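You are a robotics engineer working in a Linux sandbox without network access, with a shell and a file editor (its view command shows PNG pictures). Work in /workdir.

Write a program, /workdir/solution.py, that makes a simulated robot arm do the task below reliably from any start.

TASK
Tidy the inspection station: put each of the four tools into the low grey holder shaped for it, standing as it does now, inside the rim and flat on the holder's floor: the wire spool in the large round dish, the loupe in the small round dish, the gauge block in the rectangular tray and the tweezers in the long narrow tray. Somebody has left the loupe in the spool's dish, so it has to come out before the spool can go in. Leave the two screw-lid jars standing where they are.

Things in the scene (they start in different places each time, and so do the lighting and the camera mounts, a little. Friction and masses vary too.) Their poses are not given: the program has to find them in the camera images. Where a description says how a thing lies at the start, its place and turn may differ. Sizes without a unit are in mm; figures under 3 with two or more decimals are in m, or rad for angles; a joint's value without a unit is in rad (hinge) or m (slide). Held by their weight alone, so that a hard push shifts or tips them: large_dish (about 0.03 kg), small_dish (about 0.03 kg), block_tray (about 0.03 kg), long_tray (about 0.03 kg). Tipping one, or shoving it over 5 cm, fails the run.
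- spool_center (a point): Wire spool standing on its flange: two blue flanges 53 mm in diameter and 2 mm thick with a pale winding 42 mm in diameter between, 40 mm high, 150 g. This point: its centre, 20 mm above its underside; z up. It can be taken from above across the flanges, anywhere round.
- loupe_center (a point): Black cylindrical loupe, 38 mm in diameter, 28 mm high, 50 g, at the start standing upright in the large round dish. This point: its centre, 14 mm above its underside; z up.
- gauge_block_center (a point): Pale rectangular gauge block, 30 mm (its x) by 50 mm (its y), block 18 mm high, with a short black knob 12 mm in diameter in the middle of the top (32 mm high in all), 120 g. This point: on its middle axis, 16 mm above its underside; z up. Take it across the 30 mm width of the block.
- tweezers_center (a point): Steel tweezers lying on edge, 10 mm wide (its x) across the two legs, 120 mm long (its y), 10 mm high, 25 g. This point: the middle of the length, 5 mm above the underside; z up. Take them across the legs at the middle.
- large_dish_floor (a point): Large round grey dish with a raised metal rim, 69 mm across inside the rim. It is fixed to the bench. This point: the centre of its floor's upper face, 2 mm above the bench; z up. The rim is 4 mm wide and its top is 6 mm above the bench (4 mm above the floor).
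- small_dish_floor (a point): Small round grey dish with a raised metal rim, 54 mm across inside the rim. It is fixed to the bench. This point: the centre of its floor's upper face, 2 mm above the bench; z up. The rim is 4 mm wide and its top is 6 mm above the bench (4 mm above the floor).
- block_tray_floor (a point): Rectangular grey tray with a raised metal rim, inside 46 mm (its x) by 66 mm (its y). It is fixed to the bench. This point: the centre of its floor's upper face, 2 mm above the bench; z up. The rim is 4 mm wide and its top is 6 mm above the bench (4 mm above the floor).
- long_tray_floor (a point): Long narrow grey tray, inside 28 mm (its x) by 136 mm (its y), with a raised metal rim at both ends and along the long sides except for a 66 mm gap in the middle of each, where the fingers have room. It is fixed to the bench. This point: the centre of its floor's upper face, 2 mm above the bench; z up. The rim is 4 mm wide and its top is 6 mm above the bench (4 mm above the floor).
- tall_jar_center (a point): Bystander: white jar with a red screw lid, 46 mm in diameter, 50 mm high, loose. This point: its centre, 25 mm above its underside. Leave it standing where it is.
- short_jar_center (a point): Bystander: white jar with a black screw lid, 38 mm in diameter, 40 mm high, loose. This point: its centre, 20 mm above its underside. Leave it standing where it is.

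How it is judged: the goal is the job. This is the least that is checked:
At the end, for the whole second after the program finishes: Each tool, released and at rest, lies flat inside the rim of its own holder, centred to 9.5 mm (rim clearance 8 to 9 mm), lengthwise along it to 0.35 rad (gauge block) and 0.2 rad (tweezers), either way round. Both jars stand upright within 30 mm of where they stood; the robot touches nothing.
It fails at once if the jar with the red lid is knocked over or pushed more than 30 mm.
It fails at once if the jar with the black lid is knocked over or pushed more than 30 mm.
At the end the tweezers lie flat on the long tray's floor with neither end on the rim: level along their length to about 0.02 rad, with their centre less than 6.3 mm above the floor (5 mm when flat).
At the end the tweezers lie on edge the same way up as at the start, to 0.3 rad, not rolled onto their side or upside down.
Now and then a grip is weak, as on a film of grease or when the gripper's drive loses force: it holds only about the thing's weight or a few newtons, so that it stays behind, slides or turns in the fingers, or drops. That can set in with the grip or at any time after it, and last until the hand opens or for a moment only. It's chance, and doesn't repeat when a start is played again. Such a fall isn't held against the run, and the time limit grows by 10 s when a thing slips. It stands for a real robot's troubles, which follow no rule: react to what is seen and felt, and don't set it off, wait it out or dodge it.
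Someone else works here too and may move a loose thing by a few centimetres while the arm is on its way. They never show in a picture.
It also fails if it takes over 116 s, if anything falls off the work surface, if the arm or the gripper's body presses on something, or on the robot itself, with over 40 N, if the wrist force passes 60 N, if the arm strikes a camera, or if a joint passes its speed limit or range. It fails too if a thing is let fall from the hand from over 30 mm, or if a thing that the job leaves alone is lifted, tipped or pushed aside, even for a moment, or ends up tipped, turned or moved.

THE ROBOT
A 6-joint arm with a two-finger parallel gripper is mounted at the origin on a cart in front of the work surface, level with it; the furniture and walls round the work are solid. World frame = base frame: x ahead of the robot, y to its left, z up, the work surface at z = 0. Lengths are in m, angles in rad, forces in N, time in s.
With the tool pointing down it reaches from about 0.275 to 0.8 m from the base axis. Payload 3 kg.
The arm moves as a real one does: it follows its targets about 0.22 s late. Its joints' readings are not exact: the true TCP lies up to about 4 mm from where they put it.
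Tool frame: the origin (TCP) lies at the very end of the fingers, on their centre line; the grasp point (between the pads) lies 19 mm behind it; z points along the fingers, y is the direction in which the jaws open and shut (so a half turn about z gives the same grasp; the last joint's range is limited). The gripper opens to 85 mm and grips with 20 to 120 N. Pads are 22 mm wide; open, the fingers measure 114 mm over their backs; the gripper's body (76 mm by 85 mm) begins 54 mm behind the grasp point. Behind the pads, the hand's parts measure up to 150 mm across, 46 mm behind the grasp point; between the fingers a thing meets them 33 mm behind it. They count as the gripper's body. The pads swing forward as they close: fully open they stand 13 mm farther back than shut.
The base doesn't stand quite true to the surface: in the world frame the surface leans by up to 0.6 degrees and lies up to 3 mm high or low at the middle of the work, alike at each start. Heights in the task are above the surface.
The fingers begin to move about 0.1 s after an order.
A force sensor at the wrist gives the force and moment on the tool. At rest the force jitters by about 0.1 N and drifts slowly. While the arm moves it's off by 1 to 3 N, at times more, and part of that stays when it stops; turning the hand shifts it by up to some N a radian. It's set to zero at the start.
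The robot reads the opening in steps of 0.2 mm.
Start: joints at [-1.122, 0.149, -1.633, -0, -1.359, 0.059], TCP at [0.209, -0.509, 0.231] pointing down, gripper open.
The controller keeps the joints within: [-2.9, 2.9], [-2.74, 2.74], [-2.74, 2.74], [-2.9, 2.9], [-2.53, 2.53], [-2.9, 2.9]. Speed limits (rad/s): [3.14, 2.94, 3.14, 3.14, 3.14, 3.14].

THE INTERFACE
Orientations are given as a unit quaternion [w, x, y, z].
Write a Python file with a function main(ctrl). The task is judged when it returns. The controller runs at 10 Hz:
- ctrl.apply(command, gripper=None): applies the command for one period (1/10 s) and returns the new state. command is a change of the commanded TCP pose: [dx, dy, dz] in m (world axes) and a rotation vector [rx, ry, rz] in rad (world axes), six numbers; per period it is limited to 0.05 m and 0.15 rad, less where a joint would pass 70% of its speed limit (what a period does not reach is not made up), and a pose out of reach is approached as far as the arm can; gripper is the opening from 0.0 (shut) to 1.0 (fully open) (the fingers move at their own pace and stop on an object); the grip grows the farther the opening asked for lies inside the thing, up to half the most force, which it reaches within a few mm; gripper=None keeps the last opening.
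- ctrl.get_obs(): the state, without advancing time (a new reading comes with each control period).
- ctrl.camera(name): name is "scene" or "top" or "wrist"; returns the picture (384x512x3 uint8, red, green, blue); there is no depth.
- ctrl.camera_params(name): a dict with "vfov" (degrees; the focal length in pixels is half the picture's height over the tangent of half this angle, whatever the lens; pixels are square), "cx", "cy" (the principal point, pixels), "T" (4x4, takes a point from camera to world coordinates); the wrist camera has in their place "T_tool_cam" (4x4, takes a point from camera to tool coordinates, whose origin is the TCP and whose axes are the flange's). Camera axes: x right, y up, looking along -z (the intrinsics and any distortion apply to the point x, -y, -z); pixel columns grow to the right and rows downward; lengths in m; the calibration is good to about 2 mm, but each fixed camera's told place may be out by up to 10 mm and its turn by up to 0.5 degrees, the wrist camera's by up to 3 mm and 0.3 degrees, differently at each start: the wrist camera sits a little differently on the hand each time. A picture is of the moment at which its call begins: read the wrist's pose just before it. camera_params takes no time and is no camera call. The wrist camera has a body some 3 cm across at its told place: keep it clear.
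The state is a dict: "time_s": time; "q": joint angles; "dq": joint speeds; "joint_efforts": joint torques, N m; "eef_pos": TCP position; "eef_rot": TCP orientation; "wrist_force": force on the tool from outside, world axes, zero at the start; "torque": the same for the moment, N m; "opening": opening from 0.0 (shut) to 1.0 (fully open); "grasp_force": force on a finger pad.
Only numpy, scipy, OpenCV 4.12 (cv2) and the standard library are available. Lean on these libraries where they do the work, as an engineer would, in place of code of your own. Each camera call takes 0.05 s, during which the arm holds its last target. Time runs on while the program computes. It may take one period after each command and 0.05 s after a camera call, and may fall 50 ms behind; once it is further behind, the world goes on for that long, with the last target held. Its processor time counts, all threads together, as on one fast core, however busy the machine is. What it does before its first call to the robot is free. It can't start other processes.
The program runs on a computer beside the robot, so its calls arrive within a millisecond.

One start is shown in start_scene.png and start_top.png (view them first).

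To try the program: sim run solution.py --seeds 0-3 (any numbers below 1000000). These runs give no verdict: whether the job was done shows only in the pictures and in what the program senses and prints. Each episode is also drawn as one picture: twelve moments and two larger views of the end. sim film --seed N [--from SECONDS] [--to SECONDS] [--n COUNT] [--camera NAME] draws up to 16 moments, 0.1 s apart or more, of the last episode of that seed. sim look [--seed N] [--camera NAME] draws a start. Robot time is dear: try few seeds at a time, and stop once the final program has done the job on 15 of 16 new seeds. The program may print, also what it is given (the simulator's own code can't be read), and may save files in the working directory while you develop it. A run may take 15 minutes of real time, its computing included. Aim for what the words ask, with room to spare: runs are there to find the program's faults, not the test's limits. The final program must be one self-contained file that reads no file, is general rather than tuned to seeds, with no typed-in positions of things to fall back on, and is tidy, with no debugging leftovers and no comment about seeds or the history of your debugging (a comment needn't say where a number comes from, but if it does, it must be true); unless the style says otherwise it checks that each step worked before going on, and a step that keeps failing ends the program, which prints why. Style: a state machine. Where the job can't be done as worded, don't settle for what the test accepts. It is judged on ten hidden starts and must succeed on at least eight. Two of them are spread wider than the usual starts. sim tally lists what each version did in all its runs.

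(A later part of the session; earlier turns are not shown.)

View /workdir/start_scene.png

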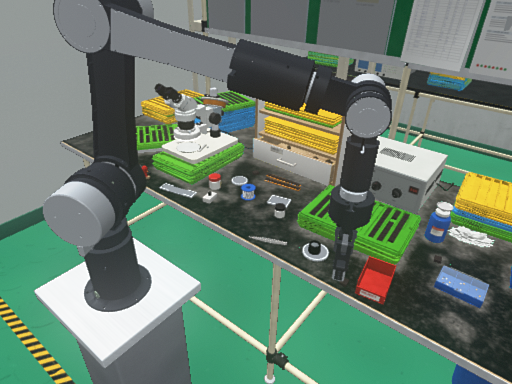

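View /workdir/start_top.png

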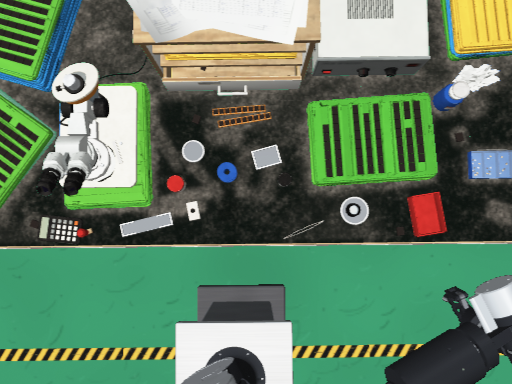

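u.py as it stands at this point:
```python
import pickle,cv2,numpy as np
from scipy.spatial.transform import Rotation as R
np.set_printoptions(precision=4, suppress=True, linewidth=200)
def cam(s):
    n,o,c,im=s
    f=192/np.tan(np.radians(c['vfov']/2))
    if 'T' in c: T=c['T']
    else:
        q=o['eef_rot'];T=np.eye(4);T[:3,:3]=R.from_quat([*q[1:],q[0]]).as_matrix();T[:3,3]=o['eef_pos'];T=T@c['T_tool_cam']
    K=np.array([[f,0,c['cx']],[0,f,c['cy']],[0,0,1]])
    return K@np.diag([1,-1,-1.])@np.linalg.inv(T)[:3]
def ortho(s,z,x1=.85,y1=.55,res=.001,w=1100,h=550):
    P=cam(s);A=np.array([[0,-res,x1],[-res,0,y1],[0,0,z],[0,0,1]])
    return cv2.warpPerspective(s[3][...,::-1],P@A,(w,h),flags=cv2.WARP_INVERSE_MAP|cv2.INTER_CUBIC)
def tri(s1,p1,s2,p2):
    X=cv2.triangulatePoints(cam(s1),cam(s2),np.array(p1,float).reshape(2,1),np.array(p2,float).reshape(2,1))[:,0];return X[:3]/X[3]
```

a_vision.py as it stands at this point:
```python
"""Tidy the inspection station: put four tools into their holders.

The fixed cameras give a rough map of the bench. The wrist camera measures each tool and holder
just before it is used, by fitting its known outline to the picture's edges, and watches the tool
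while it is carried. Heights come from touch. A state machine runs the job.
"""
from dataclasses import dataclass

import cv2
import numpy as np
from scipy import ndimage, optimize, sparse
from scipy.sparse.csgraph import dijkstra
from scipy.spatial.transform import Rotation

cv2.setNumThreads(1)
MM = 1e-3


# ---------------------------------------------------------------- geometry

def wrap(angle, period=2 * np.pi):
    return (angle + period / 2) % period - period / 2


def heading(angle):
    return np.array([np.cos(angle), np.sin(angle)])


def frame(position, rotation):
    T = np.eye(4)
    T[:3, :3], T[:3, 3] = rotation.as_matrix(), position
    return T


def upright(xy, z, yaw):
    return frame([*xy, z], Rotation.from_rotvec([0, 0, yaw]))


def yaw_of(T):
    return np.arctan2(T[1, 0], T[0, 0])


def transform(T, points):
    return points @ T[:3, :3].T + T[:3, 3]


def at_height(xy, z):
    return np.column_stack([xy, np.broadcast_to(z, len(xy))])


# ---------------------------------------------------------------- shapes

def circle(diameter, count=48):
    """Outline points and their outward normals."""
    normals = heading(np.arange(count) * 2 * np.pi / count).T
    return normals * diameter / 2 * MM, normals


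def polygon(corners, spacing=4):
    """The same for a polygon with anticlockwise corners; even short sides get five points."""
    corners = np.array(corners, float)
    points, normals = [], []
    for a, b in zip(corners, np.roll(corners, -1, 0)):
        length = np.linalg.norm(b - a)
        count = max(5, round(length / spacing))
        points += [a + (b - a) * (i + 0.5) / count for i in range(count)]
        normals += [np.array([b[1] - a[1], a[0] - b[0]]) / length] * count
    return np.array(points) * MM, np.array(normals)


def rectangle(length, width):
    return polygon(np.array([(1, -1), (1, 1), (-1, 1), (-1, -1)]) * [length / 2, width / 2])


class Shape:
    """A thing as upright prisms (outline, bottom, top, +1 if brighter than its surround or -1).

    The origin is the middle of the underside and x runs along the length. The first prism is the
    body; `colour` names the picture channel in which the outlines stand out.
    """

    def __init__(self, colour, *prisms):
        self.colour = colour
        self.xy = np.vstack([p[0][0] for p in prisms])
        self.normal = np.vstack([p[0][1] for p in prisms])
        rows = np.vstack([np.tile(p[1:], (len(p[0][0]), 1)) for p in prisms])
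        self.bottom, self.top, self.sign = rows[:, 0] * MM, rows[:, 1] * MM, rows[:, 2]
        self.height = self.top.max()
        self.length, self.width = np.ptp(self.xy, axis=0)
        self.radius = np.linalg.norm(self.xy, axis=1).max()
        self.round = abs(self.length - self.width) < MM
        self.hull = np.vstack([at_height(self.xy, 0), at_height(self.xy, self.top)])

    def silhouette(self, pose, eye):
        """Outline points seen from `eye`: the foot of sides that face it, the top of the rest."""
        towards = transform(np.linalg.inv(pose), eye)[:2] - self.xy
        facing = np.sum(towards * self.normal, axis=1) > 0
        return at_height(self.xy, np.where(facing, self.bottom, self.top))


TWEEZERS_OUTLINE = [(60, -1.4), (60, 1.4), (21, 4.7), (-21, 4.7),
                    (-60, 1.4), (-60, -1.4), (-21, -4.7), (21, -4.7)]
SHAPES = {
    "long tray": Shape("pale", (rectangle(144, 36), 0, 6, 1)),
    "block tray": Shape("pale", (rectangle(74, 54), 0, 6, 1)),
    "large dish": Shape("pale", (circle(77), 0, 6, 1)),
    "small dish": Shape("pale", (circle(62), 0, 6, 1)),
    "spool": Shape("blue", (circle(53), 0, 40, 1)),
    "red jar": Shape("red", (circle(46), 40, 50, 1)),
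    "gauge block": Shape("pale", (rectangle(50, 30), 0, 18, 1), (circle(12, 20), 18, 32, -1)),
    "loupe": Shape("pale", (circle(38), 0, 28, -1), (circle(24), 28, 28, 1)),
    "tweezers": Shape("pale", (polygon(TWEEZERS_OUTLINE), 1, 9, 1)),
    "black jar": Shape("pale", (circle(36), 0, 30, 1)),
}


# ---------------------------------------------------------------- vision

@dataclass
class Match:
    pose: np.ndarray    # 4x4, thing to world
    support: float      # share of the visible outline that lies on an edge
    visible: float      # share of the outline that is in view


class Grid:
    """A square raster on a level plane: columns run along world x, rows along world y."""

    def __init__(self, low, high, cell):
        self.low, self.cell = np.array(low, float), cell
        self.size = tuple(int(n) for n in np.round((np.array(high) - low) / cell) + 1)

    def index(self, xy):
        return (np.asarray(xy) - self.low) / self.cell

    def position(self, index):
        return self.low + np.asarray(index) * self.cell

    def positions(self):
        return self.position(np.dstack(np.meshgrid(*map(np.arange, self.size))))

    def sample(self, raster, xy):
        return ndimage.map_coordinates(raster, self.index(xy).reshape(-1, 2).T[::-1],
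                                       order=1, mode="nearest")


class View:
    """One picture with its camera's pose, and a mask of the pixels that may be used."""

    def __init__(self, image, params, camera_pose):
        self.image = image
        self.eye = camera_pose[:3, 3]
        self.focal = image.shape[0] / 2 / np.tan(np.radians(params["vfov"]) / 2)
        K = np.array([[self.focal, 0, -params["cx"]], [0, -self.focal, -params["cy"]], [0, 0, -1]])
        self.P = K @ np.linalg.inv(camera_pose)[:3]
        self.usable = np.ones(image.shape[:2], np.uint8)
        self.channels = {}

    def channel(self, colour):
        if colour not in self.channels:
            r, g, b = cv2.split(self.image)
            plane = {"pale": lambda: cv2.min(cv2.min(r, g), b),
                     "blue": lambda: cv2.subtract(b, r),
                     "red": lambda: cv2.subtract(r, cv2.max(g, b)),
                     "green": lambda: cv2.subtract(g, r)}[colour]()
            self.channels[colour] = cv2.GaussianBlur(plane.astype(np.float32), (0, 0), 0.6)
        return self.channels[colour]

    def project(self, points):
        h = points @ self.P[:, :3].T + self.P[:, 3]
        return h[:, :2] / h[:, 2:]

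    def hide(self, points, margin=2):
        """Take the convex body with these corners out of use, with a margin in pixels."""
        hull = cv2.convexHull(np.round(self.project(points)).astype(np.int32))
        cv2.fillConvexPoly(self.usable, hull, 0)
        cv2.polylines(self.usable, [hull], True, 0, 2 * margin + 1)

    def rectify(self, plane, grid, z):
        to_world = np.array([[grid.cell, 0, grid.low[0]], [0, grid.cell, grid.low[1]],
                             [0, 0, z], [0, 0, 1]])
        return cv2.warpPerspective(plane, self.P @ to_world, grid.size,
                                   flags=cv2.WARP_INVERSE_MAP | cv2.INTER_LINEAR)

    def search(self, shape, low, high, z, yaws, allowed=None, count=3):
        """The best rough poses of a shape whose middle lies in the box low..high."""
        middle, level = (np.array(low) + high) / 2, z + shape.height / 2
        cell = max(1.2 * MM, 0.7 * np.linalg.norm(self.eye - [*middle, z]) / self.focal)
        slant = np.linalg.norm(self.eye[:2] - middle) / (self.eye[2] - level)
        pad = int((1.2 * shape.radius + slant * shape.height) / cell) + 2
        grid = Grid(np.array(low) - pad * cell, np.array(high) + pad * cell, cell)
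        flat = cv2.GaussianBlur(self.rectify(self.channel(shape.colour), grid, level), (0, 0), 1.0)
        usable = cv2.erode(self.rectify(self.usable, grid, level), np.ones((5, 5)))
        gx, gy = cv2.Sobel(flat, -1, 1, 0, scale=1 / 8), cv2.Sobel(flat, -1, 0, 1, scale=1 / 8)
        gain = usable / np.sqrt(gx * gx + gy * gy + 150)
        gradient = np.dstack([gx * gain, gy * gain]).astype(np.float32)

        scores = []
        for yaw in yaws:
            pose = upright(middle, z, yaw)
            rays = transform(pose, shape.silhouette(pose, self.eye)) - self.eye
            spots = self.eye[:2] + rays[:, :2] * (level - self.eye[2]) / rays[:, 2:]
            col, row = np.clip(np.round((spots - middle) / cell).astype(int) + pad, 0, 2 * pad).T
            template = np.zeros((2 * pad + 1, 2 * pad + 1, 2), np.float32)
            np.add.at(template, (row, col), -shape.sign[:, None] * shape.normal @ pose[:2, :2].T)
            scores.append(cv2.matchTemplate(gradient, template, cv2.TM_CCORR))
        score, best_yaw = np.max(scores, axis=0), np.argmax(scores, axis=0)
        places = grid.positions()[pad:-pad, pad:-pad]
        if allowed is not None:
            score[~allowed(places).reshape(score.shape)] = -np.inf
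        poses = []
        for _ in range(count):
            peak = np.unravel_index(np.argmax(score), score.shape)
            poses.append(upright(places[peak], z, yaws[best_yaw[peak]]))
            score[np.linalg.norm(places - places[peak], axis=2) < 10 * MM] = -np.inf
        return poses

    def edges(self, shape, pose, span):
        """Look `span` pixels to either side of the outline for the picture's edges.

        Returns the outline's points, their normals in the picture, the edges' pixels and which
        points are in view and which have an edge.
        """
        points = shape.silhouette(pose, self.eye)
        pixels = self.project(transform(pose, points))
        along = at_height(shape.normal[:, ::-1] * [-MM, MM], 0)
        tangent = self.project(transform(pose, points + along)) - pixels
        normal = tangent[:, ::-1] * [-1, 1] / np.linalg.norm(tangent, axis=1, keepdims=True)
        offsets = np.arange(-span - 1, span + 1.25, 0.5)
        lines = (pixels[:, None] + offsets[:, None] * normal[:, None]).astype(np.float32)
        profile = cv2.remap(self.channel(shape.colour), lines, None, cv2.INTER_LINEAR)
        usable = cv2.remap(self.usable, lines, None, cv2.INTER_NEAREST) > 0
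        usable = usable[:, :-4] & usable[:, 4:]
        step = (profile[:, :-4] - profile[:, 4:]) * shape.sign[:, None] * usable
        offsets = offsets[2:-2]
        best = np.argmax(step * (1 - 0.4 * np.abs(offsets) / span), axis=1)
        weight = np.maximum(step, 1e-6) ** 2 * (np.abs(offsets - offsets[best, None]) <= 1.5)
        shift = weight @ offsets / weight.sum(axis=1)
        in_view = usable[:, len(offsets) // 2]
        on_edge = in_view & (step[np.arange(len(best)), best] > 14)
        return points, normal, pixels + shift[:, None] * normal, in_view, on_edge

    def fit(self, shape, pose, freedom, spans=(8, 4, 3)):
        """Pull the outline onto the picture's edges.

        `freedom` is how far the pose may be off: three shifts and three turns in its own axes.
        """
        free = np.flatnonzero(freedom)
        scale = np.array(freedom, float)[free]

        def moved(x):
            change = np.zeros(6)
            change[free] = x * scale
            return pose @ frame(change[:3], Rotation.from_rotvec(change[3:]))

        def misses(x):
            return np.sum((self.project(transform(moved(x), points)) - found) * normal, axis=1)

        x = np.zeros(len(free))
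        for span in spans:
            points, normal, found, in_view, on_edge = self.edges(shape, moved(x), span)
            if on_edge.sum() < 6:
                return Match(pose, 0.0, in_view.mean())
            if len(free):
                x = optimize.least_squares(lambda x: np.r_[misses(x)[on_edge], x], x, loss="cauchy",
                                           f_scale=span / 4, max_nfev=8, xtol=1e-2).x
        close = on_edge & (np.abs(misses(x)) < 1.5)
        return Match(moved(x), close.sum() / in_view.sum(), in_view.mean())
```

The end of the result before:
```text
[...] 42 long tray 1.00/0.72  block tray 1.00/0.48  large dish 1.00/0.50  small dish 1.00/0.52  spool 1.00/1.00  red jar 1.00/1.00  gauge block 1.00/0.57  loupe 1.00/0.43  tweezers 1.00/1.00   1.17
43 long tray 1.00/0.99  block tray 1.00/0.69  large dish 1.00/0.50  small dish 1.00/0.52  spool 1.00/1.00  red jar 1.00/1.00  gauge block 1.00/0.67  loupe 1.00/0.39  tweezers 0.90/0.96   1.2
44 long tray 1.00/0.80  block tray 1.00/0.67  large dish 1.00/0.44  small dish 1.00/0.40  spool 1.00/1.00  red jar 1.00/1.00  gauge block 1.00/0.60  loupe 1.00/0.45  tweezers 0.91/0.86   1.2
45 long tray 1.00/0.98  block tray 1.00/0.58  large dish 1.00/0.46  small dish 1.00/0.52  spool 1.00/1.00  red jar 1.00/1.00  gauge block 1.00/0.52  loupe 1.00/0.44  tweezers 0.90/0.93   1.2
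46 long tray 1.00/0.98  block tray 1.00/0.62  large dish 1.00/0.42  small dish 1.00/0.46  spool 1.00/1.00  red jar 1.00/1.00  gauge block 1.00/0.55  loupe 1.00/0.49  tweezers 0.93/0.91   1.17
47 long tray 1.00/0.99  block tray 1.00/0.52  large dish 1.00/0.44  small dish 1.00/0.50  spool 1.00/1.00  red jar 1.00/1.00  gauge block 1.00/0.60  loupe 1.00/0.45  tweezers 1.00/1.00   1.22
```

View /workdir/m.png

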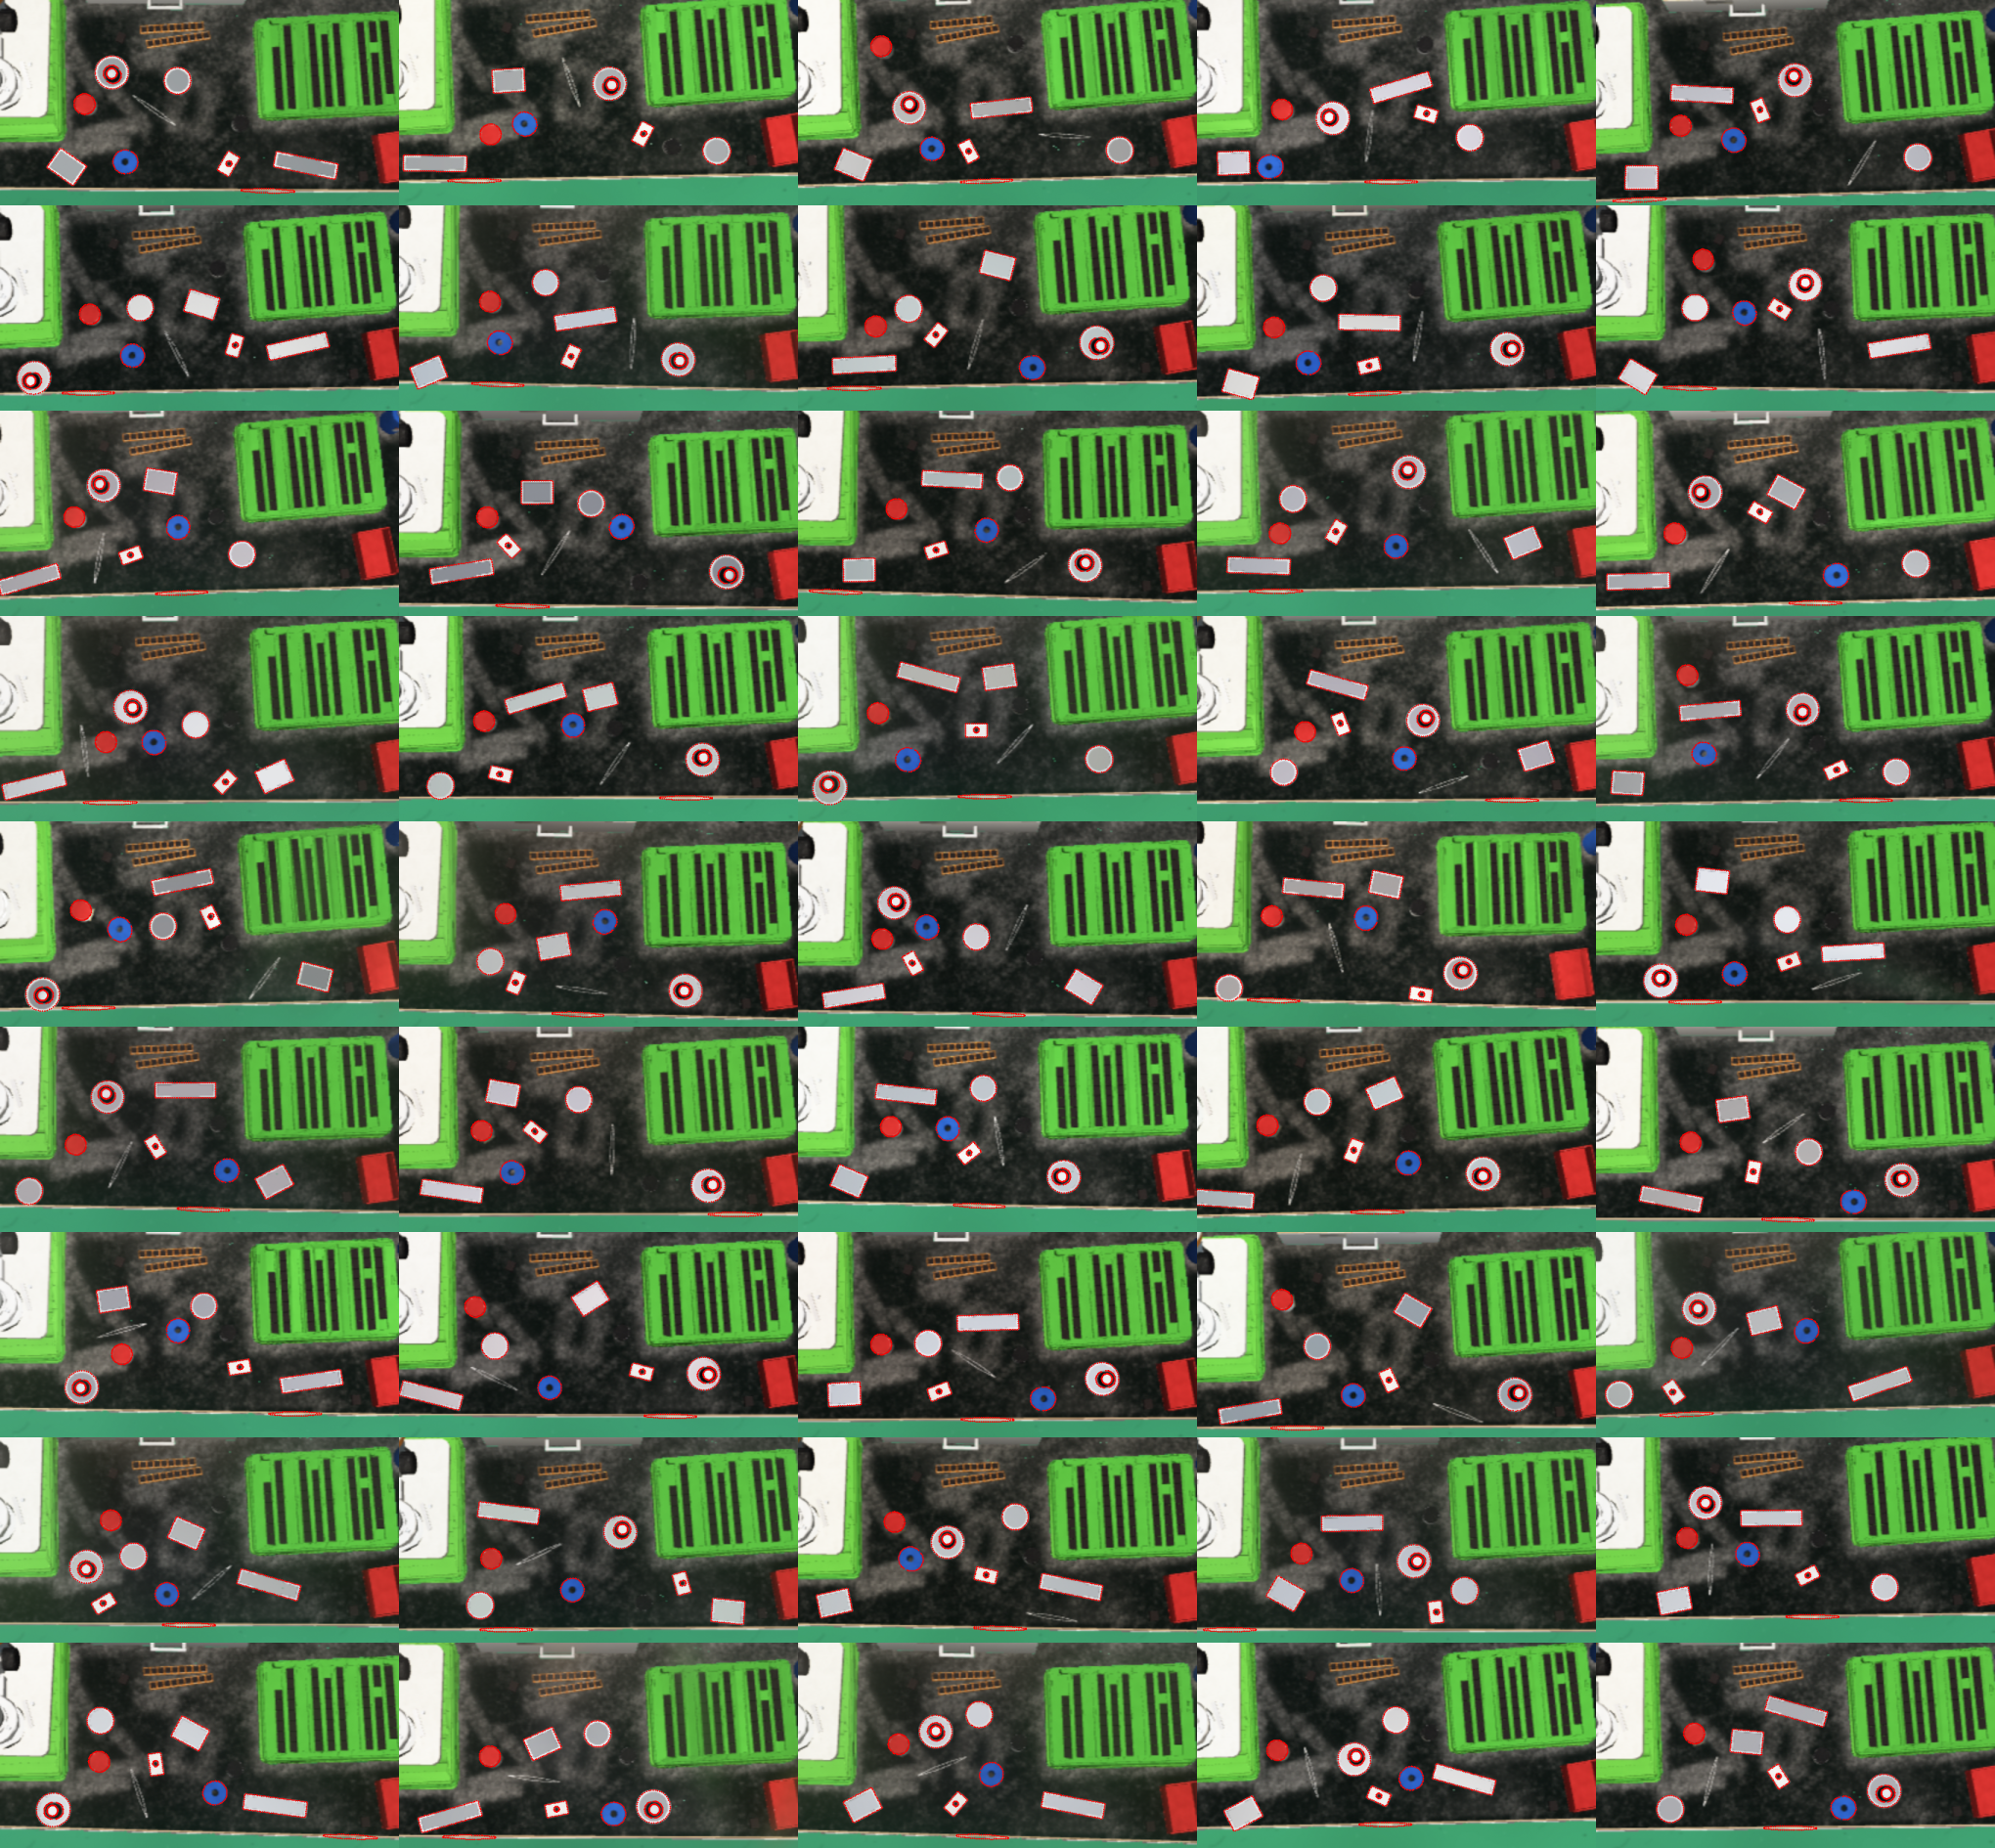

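```bash
cd /workdir; cat > b_world.py <<'E'


# ---------------------------------------------------------------- the hand

FULL_OPENING = 85 * MM
CAMERA_OFFSET = 70 * MM         # from the tool's axis, along the tool's x
FLIP = np.diag([1.0, -1.0, -1.0, 1.0])


def tip_setback(gap):
    """How far the fingertips stand behind the TCP: they swing on links as the jaws open."""
    return 57.2 * MM - np.sqrt((57.5 * MM) ** 2 - (gap / 2 - 5.5 * MM) ** 2)


def finger_bodies(gap):
    """Corners of convex bodies that cover the fingers, in the tool's frame."""
    sections = [(0, 11, 0, 8), (20, 11.5, 0, 12), (38, 14, 0, 24), (70, 20, -8, 50)]
    for side in (-1, 1):
        for pair in zip(sections, sections[1:]):
            yield np.array([(x * MM, side * (gap / 2 + y * MM), -tip_setback(gap) - back * MM)
                            for back, half, *ys in pair for x in (-half, half) for y in ys])


def box_distance(local, half_length, half_width):
    """Distance of points from a rectangle about the origin, negative inside."""
    dx, dy = np.abs(local[:, 0]) - half_length, np.abs(local[:, 1]) - half_width
    return np.hypot(np.maximum(dx, 0), np.maximum(dy, 0)) + np.minimum(np.maximum(dx, dy), 0)


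def in_frame(points, xy, yaw):
    return (points[:, :2] - xy) @ np.column_stack([heading(yaw), heading(yaw + np.pi / 2)])


def hand_clearance(obstacles, xy, yaw, gap, tip_height):
    """Sideways room between the hand and obstacle points (x, y, height above the bench)."""
    rise = obstacles[:, 2] - tip_height
    near, rise = obstacles[rise > 0], rise[rise > 0] / MM
    half_length = np.interp(rise, [35, 65, 73], [12, 20, 40]) * MM
    half_width = gap / 2 + np.interp(rise, [10, 35, 65], [9, 15, 33]) * MM
    return box_distance(in_frame(near, xy, yaw), half_length, half_width).min(initial=1.0)


# ---------------------------------------------------------------- the bench

WORK_AREA = (np.array([0.35, -0.46]), np.array([0.74, 0.38]))
CLUTTER_HEIGHT = 75 * MM        # the stacks of crates and the bin beside the work
FLOOR, RIM = 2 * MM, 6 * MM     # a holder's floor and rim above the bench


class Surface:
    """The bench's plane as the arm measures it, refined by every touch (a Kalman filter)."""

    def __init__(self):
        self.mean = np.zeros(3)
        self.covariance = np.diag([4 * MM, 0.007, 0.007]) ** 2

    @staticmethod
    def row(xy):
        return np.array([1, *(xy - np.mean(WORK_AREA, axis=0))])

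    def z(self, xy):
        return self.row(xy) @ self.mean

    def doubt(self, xy):
        return np.sqrt(self.row(xy) @ self.covariance @ self.row(xy))

    def add(self, xy, z, error):
        h = self.row(xy)
        gain = self.covariance @ h / (self.doubt(xy) ** 2 + error ** 2)
        self.mean = self.mean + gain * (z - self.z(xy))
        self.covariance = self.covariance - np.outer(gain, h @ self.covariance)


class Bench:
    """Where the free bench ends, from the top camera: the green floor, green crates, red bin."""

    def __init__(self, top):
        self.grid = Grid((0.20, -0.65), (0.90, 0.50), 5 * MM)
        floor, clutter = np.zeros((2, *self.grid.size[::-1]), np.uint8)
        for colour, threshold in (("green", 40), ("red", 50)):
            mask = (top.rectify(top.channel(colour), self.grid, 0) > threshold).astype(np.uint8)
            for contour in cv2.findContours(mask, cv2.RETR_EXTERNAL, cv2.CHAIN_APPROX_SIMPLE)[0]:
                if cv2.contourArea(contour) * self.grid.cell ** 2 > 0.005:
                    at_the_cart = contour[:, 0, 0].min() == 0
                    cv2.fillConvexPoly(floor if at_the_cart else clutter,
                                       cv2.convexHull(contour), 1)
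        self.to_edge = ndimage.distance_transform_edt(1 - floor) * self.grid.cell
        self.to_clutter = ndimage.distance_transform_edt(1 - clutter) * self.grid.cell
        border = clutter > cv2.erode(clutter, np.ones((3, 3)))
        self.clutter = at_height(self.grid.positions()[border], CLUTTER_HEIGHT)

    def is_free(self, xy):
        return self.grid.sample(np.minimum(self.to_edge, self.to_clutter), xy) > 18 * MM

    def route(self, start, goal, obstacles):
        """A smooth way over the bench that keeps off its edge, the clutter and the obstacles."""
        def nearness(distance, reach):
            return np.clip(1 - distance / reach, 0, 1) ** 2

        grid = Grid(*WORK_AREA, 10 * MM)
        places = grid.positions().reshape(-1, 2)
        cost = (1 + 40 * nearness(self.grid.sample(self.to_clutter, places), 0.085)
                + 20 * nearness(self.grid.sample(self.to_edge, places), 0.07))
        tall = obstacles[:, 2] > 12 * MM
        for points, weight, reach in ((obstacles[tall], 10, 0.08), (obstacles[~tall], 1.5, 0.04)):
            if len(points):
                cost += weight * nearness(KDTree(points[:, :2]).query(places)[0], reach)
        tree = KDTree(places)
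        a, b = tree.query_pairs(2.3 * grid.cell, output_type="ndarray").T
        weights = np.linalg.norm(places[a] - places[b], axis=1) * (cost[a] + cost[b])
        graph = sparse.csr_matrix((weights, (a, b)), shape=(len(places),) * 2)
        node, last = tree.query([start, goal])[1]
        following = dijkstra(graph, directed=False, indices=last, return_predecessors=True)[1]
        corners = [start]
        while node != last and following[node] != last:
            node = following[node]
            corners.append(places[node])
        path = resample(np.array([*corners, goal]), 8 * MM)
        line = np.linspace(start, goal, len(path))
        bend = np.pad(path - line, ((12, 12), (0, 0)), "reflect", reflect_type="odd")
        return line + ndimage.gaussian_filter1d(bend, 3, axis=0)[12:-12]


def arc_length(path):
    return np.r_[0, np.cumsum(np.linalg.norm(np.diff(path, axis=0), axis=1))]


def interpolate(at, knots, rows):
    return np.column_stack([np.interp(at, knots, column) for column in rows.T])


def resample(path, spacing):
    s = arc_length(path)
    return interpolate(np.linspace(0, s[-1], int(s[-1] / spacing) + 2), s, path)


# ---------------------------------------------------------------- the arm

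class Arm:
    """Moves the hand, always pointing down. A target is (x, y, z, yaw)."""

    PERIOD = 0.1
    TURN_SPEED = 1.15
    TOUCH_SPEED = 4.5 * MM

    def __init__(self, ctrl):
        self.ctrl = ctrl
        self.params = {name: ctrl.camera_params(name) for name in ("top", "scene", "wrist")}
        self.mount = np.array(self.params["wrist"]["T_tool_cam"])
        self.obs = ctrl.get_obs()
        self.target = np.r_[self.position, yaw_of(self.pose)]

    @property
    def position(self):
        return np.array(self.obs["eef_pos"])

    @property
    def pose(self):
        return frame(self.position, Rotation.from_quat(self.obs["eef_rot"], scalar_first=True))

    @property
    def gap(self):
        return self.obs["opening"] * FULL_OPENING

    @property
    def force(self):
        return np.array(self.obs["wrist_force"])

    def step(self, target, gap=None):
        change = target - self.target
        opening = None if gap is None else float(np.clip(gap / FULL_OPENING, 0, 1))
        self.obs = self.ctrl.apply([*change[:3], 0, 0, change[3]], opening)
        self.target = np.array(target)

    def follow(self, waypoints, speed, gap=None, stop=None):
        """Run smoothly through the waypoints; False if `stop()` cut the move short."""
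        path = np.vstack([self.target, waypoints])
        legs = np.maximum(np.linalg.norm(np.diff(path[:, :3], axis=0), axis=1) / speed,
                          np.abs(np.diff(path[:, 3])) / self.TURN_SPEED)
        knots = np.r_[0, np.cumsum(legs + 1e-9)]
        pace = np.convolve(np.ones(int(knots[-1] / self.PERIOD) + 1), np.ones(3))
        for target in interpolate(np.cumsum(pace) / pace.sum() * knots[-1], knots, path):
            self.step(target, gap)
            if stop and stop():
                return False
        return True

    def move_z(self, z, speed, gap=None, stop=None):
        return self.follow([[*self.target[:2], z, self.target[3]]], speed, gap, stop)

    def settle(self, speed=8 * MM):
        """Wait until the hand has all but stopped."""
        for _ in range(12):
            before = self.pose
            self.step(self.target)
            if (np.linalg.norm(self.position - before[:3, 3]) < speed * self.PERIOD
                    and abs(wrap(yaw_of(self.pose) - yaw_of(before))) < 0.004):
                break

    def set_gap(self, gap):
        """Move the fingers and wait until they stand."""
        self.step(self.target, gap)
        for _ in range(10):
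            before = self.gap
            self.step(self.target)
            if abs(self.gap - before) < 0.5 * MM:
                break

    def touch(self, lowest):
        """Creep down; the TCP's height at contact, or None if it reaches `lowest` without."""
        readings = [self.force[2]]
        while self.position[2] > lowest and self.target[2] > lowest - 4 * MM:
            self.step(self.target - [0, 0, self.TOUCH_SPEED * self.PERIOD, 0])
            if self.force[2] - np.median(readings) > 3:
                z = self.position[2]
                self.step(np.r_[self.target[:2], z + 1 * MM, self.target[3]])
                return z
            readings.append(self.force[2])
        return None

    def fixed_view(self, name):
        return View(self.ctrl.camera(name), self.params[name], np.array(self.params[name]["T"]))

    def wrist_view(self, hide_fingers=True):
        self.obs = self.ctrl.get_obs()
        pose = self.pose
        view = View(self.ctrl.camera("wrist"), self.params["wrist"], pose @ self.mount)
        for body in finger_bodies(self.gap) if hide_fingers else ():
            view.hide(transform(pose, body))
        return view

    def centre_camera(self):
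        """Correct the wrist camera's sideways place by the open fingertips against the floor."""
        normals = np.repeat([[0.0, 1.0], [0.0, -1.0]], 10, axis=0)
        points = np.column_stack([np.tile(np.linspace(-5, 2, 10) * MM, 2),
                                  normals[:, 1] * self.gap / 2])
        view = self.wrist_view(hide_fingers=False)
        tips = self.pose @ FLIP @ upright((0, 0), tip_setback(self.gap), 0)
        match = view.fit(Shape("green", ((points, normals), 0, 0, 1)), tips,
                         [0, 0.01, 0.01, 0, 0, 0], spans=(16, 6, 3))
        if match.support > 0.8:
            self.mount[1, 3] -= transform(np.linalg.inv(self.pose), match.pose[:3, 3])[1]
E
sed -i 's/^from scipy.spatial.transform/from scipy.spatial import KDTree\n&/' a_vision.py
cat > p2.py <<'E'

import pickle
def main(ctrl):
    np.set_printoptions(precision=4, suppress=True, linewidth=200)
    a=Arm(ctrl); shots=[]
    def shot(n='wrist'):
        shots.append((n,ctrl.get_obs(),ctrl.camera_params(n),ctrl.camera(n)))
    m=a.mount.copy(); a.centre_camera(); print(a.mount[:3,3]-m[:3,3])
    a.follow([[.47,-.1,.26,0]],.35);a.settle();shot()
    a.follow([[.63,.12,.1,0]],.35);a.settle();shot()
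    a.follow([[.63,.12,.045,0]],.15,gap=.056);a.settle();shot()
    a.follow([[.63,.12,.1,0]],.15);
    a.follow([[.50,-.17,.1,0]],.35,gap=.085);a.settle();shot()
    a.follow([[.45,-.03,.1,0]],.35);a.settle()
    z=.1
    for dz in (-.01,.003,-.003,.006,-.002,.002):
        a.step(a.target+[0,0,dz,0]); L=[]
        for i in range(10): L.append(a.position[2]-a.target[2]); a.step(a.target)
        print(dz,np.array(L)*1e3)
    pickle.dump(shots,open('d/e2.pkl','wb'))
E
cat a_vision.py b_world.py p2.py > run.py; sim run run.py --seeds 0
python3 -c "
from u import *
sh=pickle.load(open('d/e2.pkl','rb'))
I=[cv2.resize(s[3][...,::-1],None,fx=1.6,fy=1.6) for s in sh]
cv2.imwrite('m.png',np.vstack([np.hstack(I[:2]),np.hstack(I[2:])]))"
```

View /workdir/m.png

```text
seed 0: ran (16.85 s)
  peaks (forces smoothed over 0.04 s; joint_speed as a share of its limit): {'wrist_N': 1.56, 'joint_speed': 0.24}
  printed:
    [ 0.     -0.0001  0.    ]
    -0.01 [10.3146  9.1353  6.6807  3.8328  2.1088  1.3244  0.9414  0.7572  0.655   0.6143]
    0.003 [-2.431  -2.46   -2.4554 -2.4603 -2.4272 -2.4375 -2.0449 -1.2389 -0.7662 -0.6109]
    -0.003 [2.4811 2.4839 2.4707 2.4785 2.4814 2.4577 2.1684 1.356  0.8836 0.6957]
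    0.006 [-5.4115 -4.5338 -3.6588 -2.8731 -1.4603 -0.3965  0.0833  0.2981  0.409   0.4858]
    -0.002 [2.5148 2.5188 2.5084 2.4977 2.5226 2.519  2.5016 2.5054 2.5091 2.3464]
    0.002 [-0.6197 -0.6033 -0.6092 -0.6062 -0.6024 -0.6052 -0.6062 -0.6066 -0.6179 -0.6128]
seed 0 drawn, picture: /workdir/pics/film_4_0.png
1 run
```

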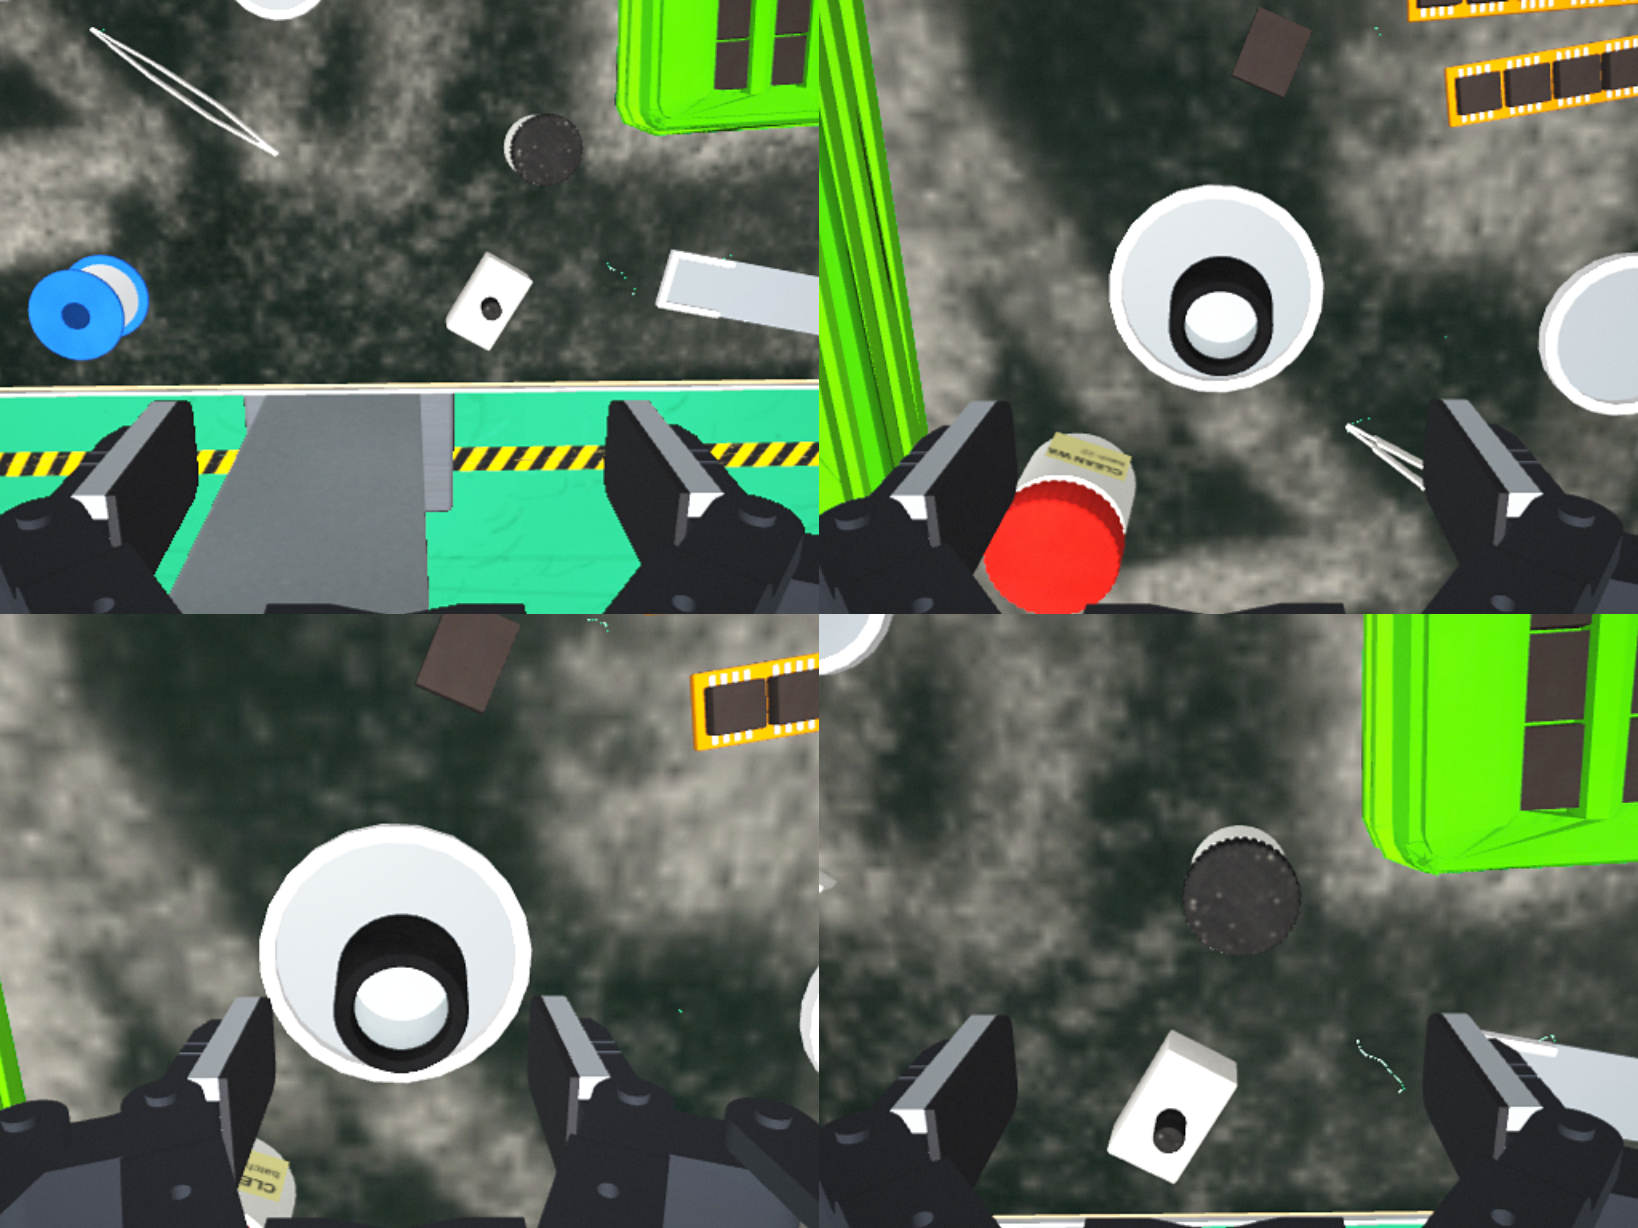

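```bash
cd /workdir; cat > t2.py <<'E'
import pickle,u
exec(open('a_vision.py').read()+open('b_world.py').read())
sh=pickle.load(open('d/e2.pkl','rb'))
def V(s):
    o=s[1];T=frame(o['eef_pos'],Rotation.from_quat(o['eef_rot'],scalar_first=True));v=View(s[3],s[2],T@s[2]['T_tool_cam'])
    for b in finger_bodies(o['opening']*.085): v.hide(transform(T,b))
    return v
vs=[V(s) for s in sh]
for v in vs[1:3]:
    for nm,S in [('dish',SHAPES['large dish'])]+[(f'body{d} {h}',Shape('pale',(circle(d),0,h,-1))) for d in (36,37,38) for h in (22,24,26,28)]+[(f'lens{d} {l} {h}',Shape('pale',(circle(d),l,h,1))) for d in (23,24,25) for l,h in ((22,28),(24,28),(26,28))]:
        z=-.002 if nm=='dish' else 0
        p=v.search(S,(.58,.07),(.68,.17),z,[0])[0]
        m=v.fit(S,p,[.005,.005,.01*(nm=='dish'),0,0,0]); 
        pts,n,f,iv,oe=v.edges(S,m.pose,3); r=np.sum((v.project(transform(m.pose,pts))-f)*n,1)[oe]
        print(nm,m.pose[:3,3]*1e3,round(m.support,2),round(r.mean(),2),round(r.std(),2))
I=[]
for v in vs[1:3]:
    im=v.image[...,::-1].copy(); im[v.usable==0,2]=128; I.append(im)
cv2.imwrite('m.png',np.hstack(I))
E
python3 t2.py
```

View /workdir/m.png

```text
dish [628.8194 122.3847   0.8589] 1.0 -0.01 0.21
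body36 22 [623.0575 120.4052   0.    ] 0.69 -1.0 1.0
body36 24 [622.9243 120.3729   0.    ] 0.98 -0.58 0.61
body36 26 [623.1797 120.4306   0.    ] 1.0 -0.06 0.51
body36 28 [623.7236 120.4162   0.    ] 1.0 0.46 0.5
body37 22 [622.488  120.4543   0.    ] 1.0 -0.24 0.72
body37 24 [622.7597 120.4852   0.    ] 0.96 0.27 0.61
body37 26 [623.3073 120.5061   0.    ] 0.88 0.79 0.56
body37 28 [624.1833 120.7641   0.    ] 0.58 1.3 0.85
body38 22 [622.2894 120.5612   0.    ] 0.81 0.6 0.72
body38 24 [622.8417 120.7792   0.    ] 0.79 1.1 0.68
body38 26 [623.693 121.252   0.   ] 0.5 1.49 1.02
body38 28 [624.2643 121.6511   0.    ] 0.42 1.57 1.17
lens23 22 28 [623.2946 120.392    0.    ] 0.9 0.21 0.75
lens23 24 28 [623.4129 120.3914   0.    ] 1.0 -0.1 0.55
lens23 26 28 [623.6283 120.3795   0.    ] 1.0 -0.4 0.4
lens24 22 28 [623.9054 120.3798   0.    ] 0.69 1.01 1.04
lens24 24 28 [623.8526 120.3646   0.    ] 0.77 0.79 0.78
lens24 26 28 [623.8105 120.3716   0.    ] 0.98 0.49 0.44
lens25 22 28 [624.645  120.3579   0.    ] 0.56 1.08 1.09
lens25 24 28 [624.5626 120.3504   0.    ] 0.58 1.4 1.13
lens25 26 28 [622.7705 120.3699   0.    ] 0.56 1.26 1.01
dish [628.8723 122.2558   0.3029] 1.0 -0.01 0.23
body36 22 [620.7209 120.3433   0.    ] 0.58 -1.28 1.36
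body36 24 [622.9872 120.1796   0.    ] 0.67 -0.93 0.98
body36 26 [623.1253 120.2522   0.    ] 0.98 -0.11 0.67
body36 28 [623.9383 120.3365   0.    ] 0.81 0.78 0.72
body37 22 [622.5092 120.2596   0.    ] 0.69 -0.69 1.2
body37 24 [622.5875 120.3166   0.    ] 0.9 0.1 0.83
body37 26 [623.2727 120.3793   0.    ] 0.79 0.95 0.72
body37 28 [624.3473 120.8521   0.    ] 0.46 1.58 1.12
body38 22 [622.0177 120.397    0.    ] 0.83 0.3 1.0
body38 24 [622.5012 120.4425   0.    ] 0.73 1.1 0.79
body38 26 [623.4993 121.2823   0.    ] 0.46 1.4 1.17
body38 28 [624.4823 121.6598   0.    ] 0.38 1.0 1.51
lens23 22 28 [624.0124 120.2417   0.    ] 0.69 0.72 1.34
lens23 24 28 [624.0118 120.2371   0.    ] 0.73 0.57 1.23
lens23 26 28 [624.039  120.2424   0.    ] 0.92 0.1 0.85
lens24 22 28 [624.7418 120.1951   0.    ] 0.56 0.65 1.03
lens24 24 28 [624.7126 120.1981   0.    ] 0.6 0.8 1.07
lens24 26 28 [624.6208 120.198    0.    ] 0.69 1.07 1.1
lens25 22 28 [625.3984 120.2431   0.    ] 0.5 0.78 1.03
lens25 24 28 [621.6827 120.2452   0.    ] 0.48 0.7 1.2
lens25 26 28 [622.4479 120.1912   0.    ] 0.48 1.03 1.24
```

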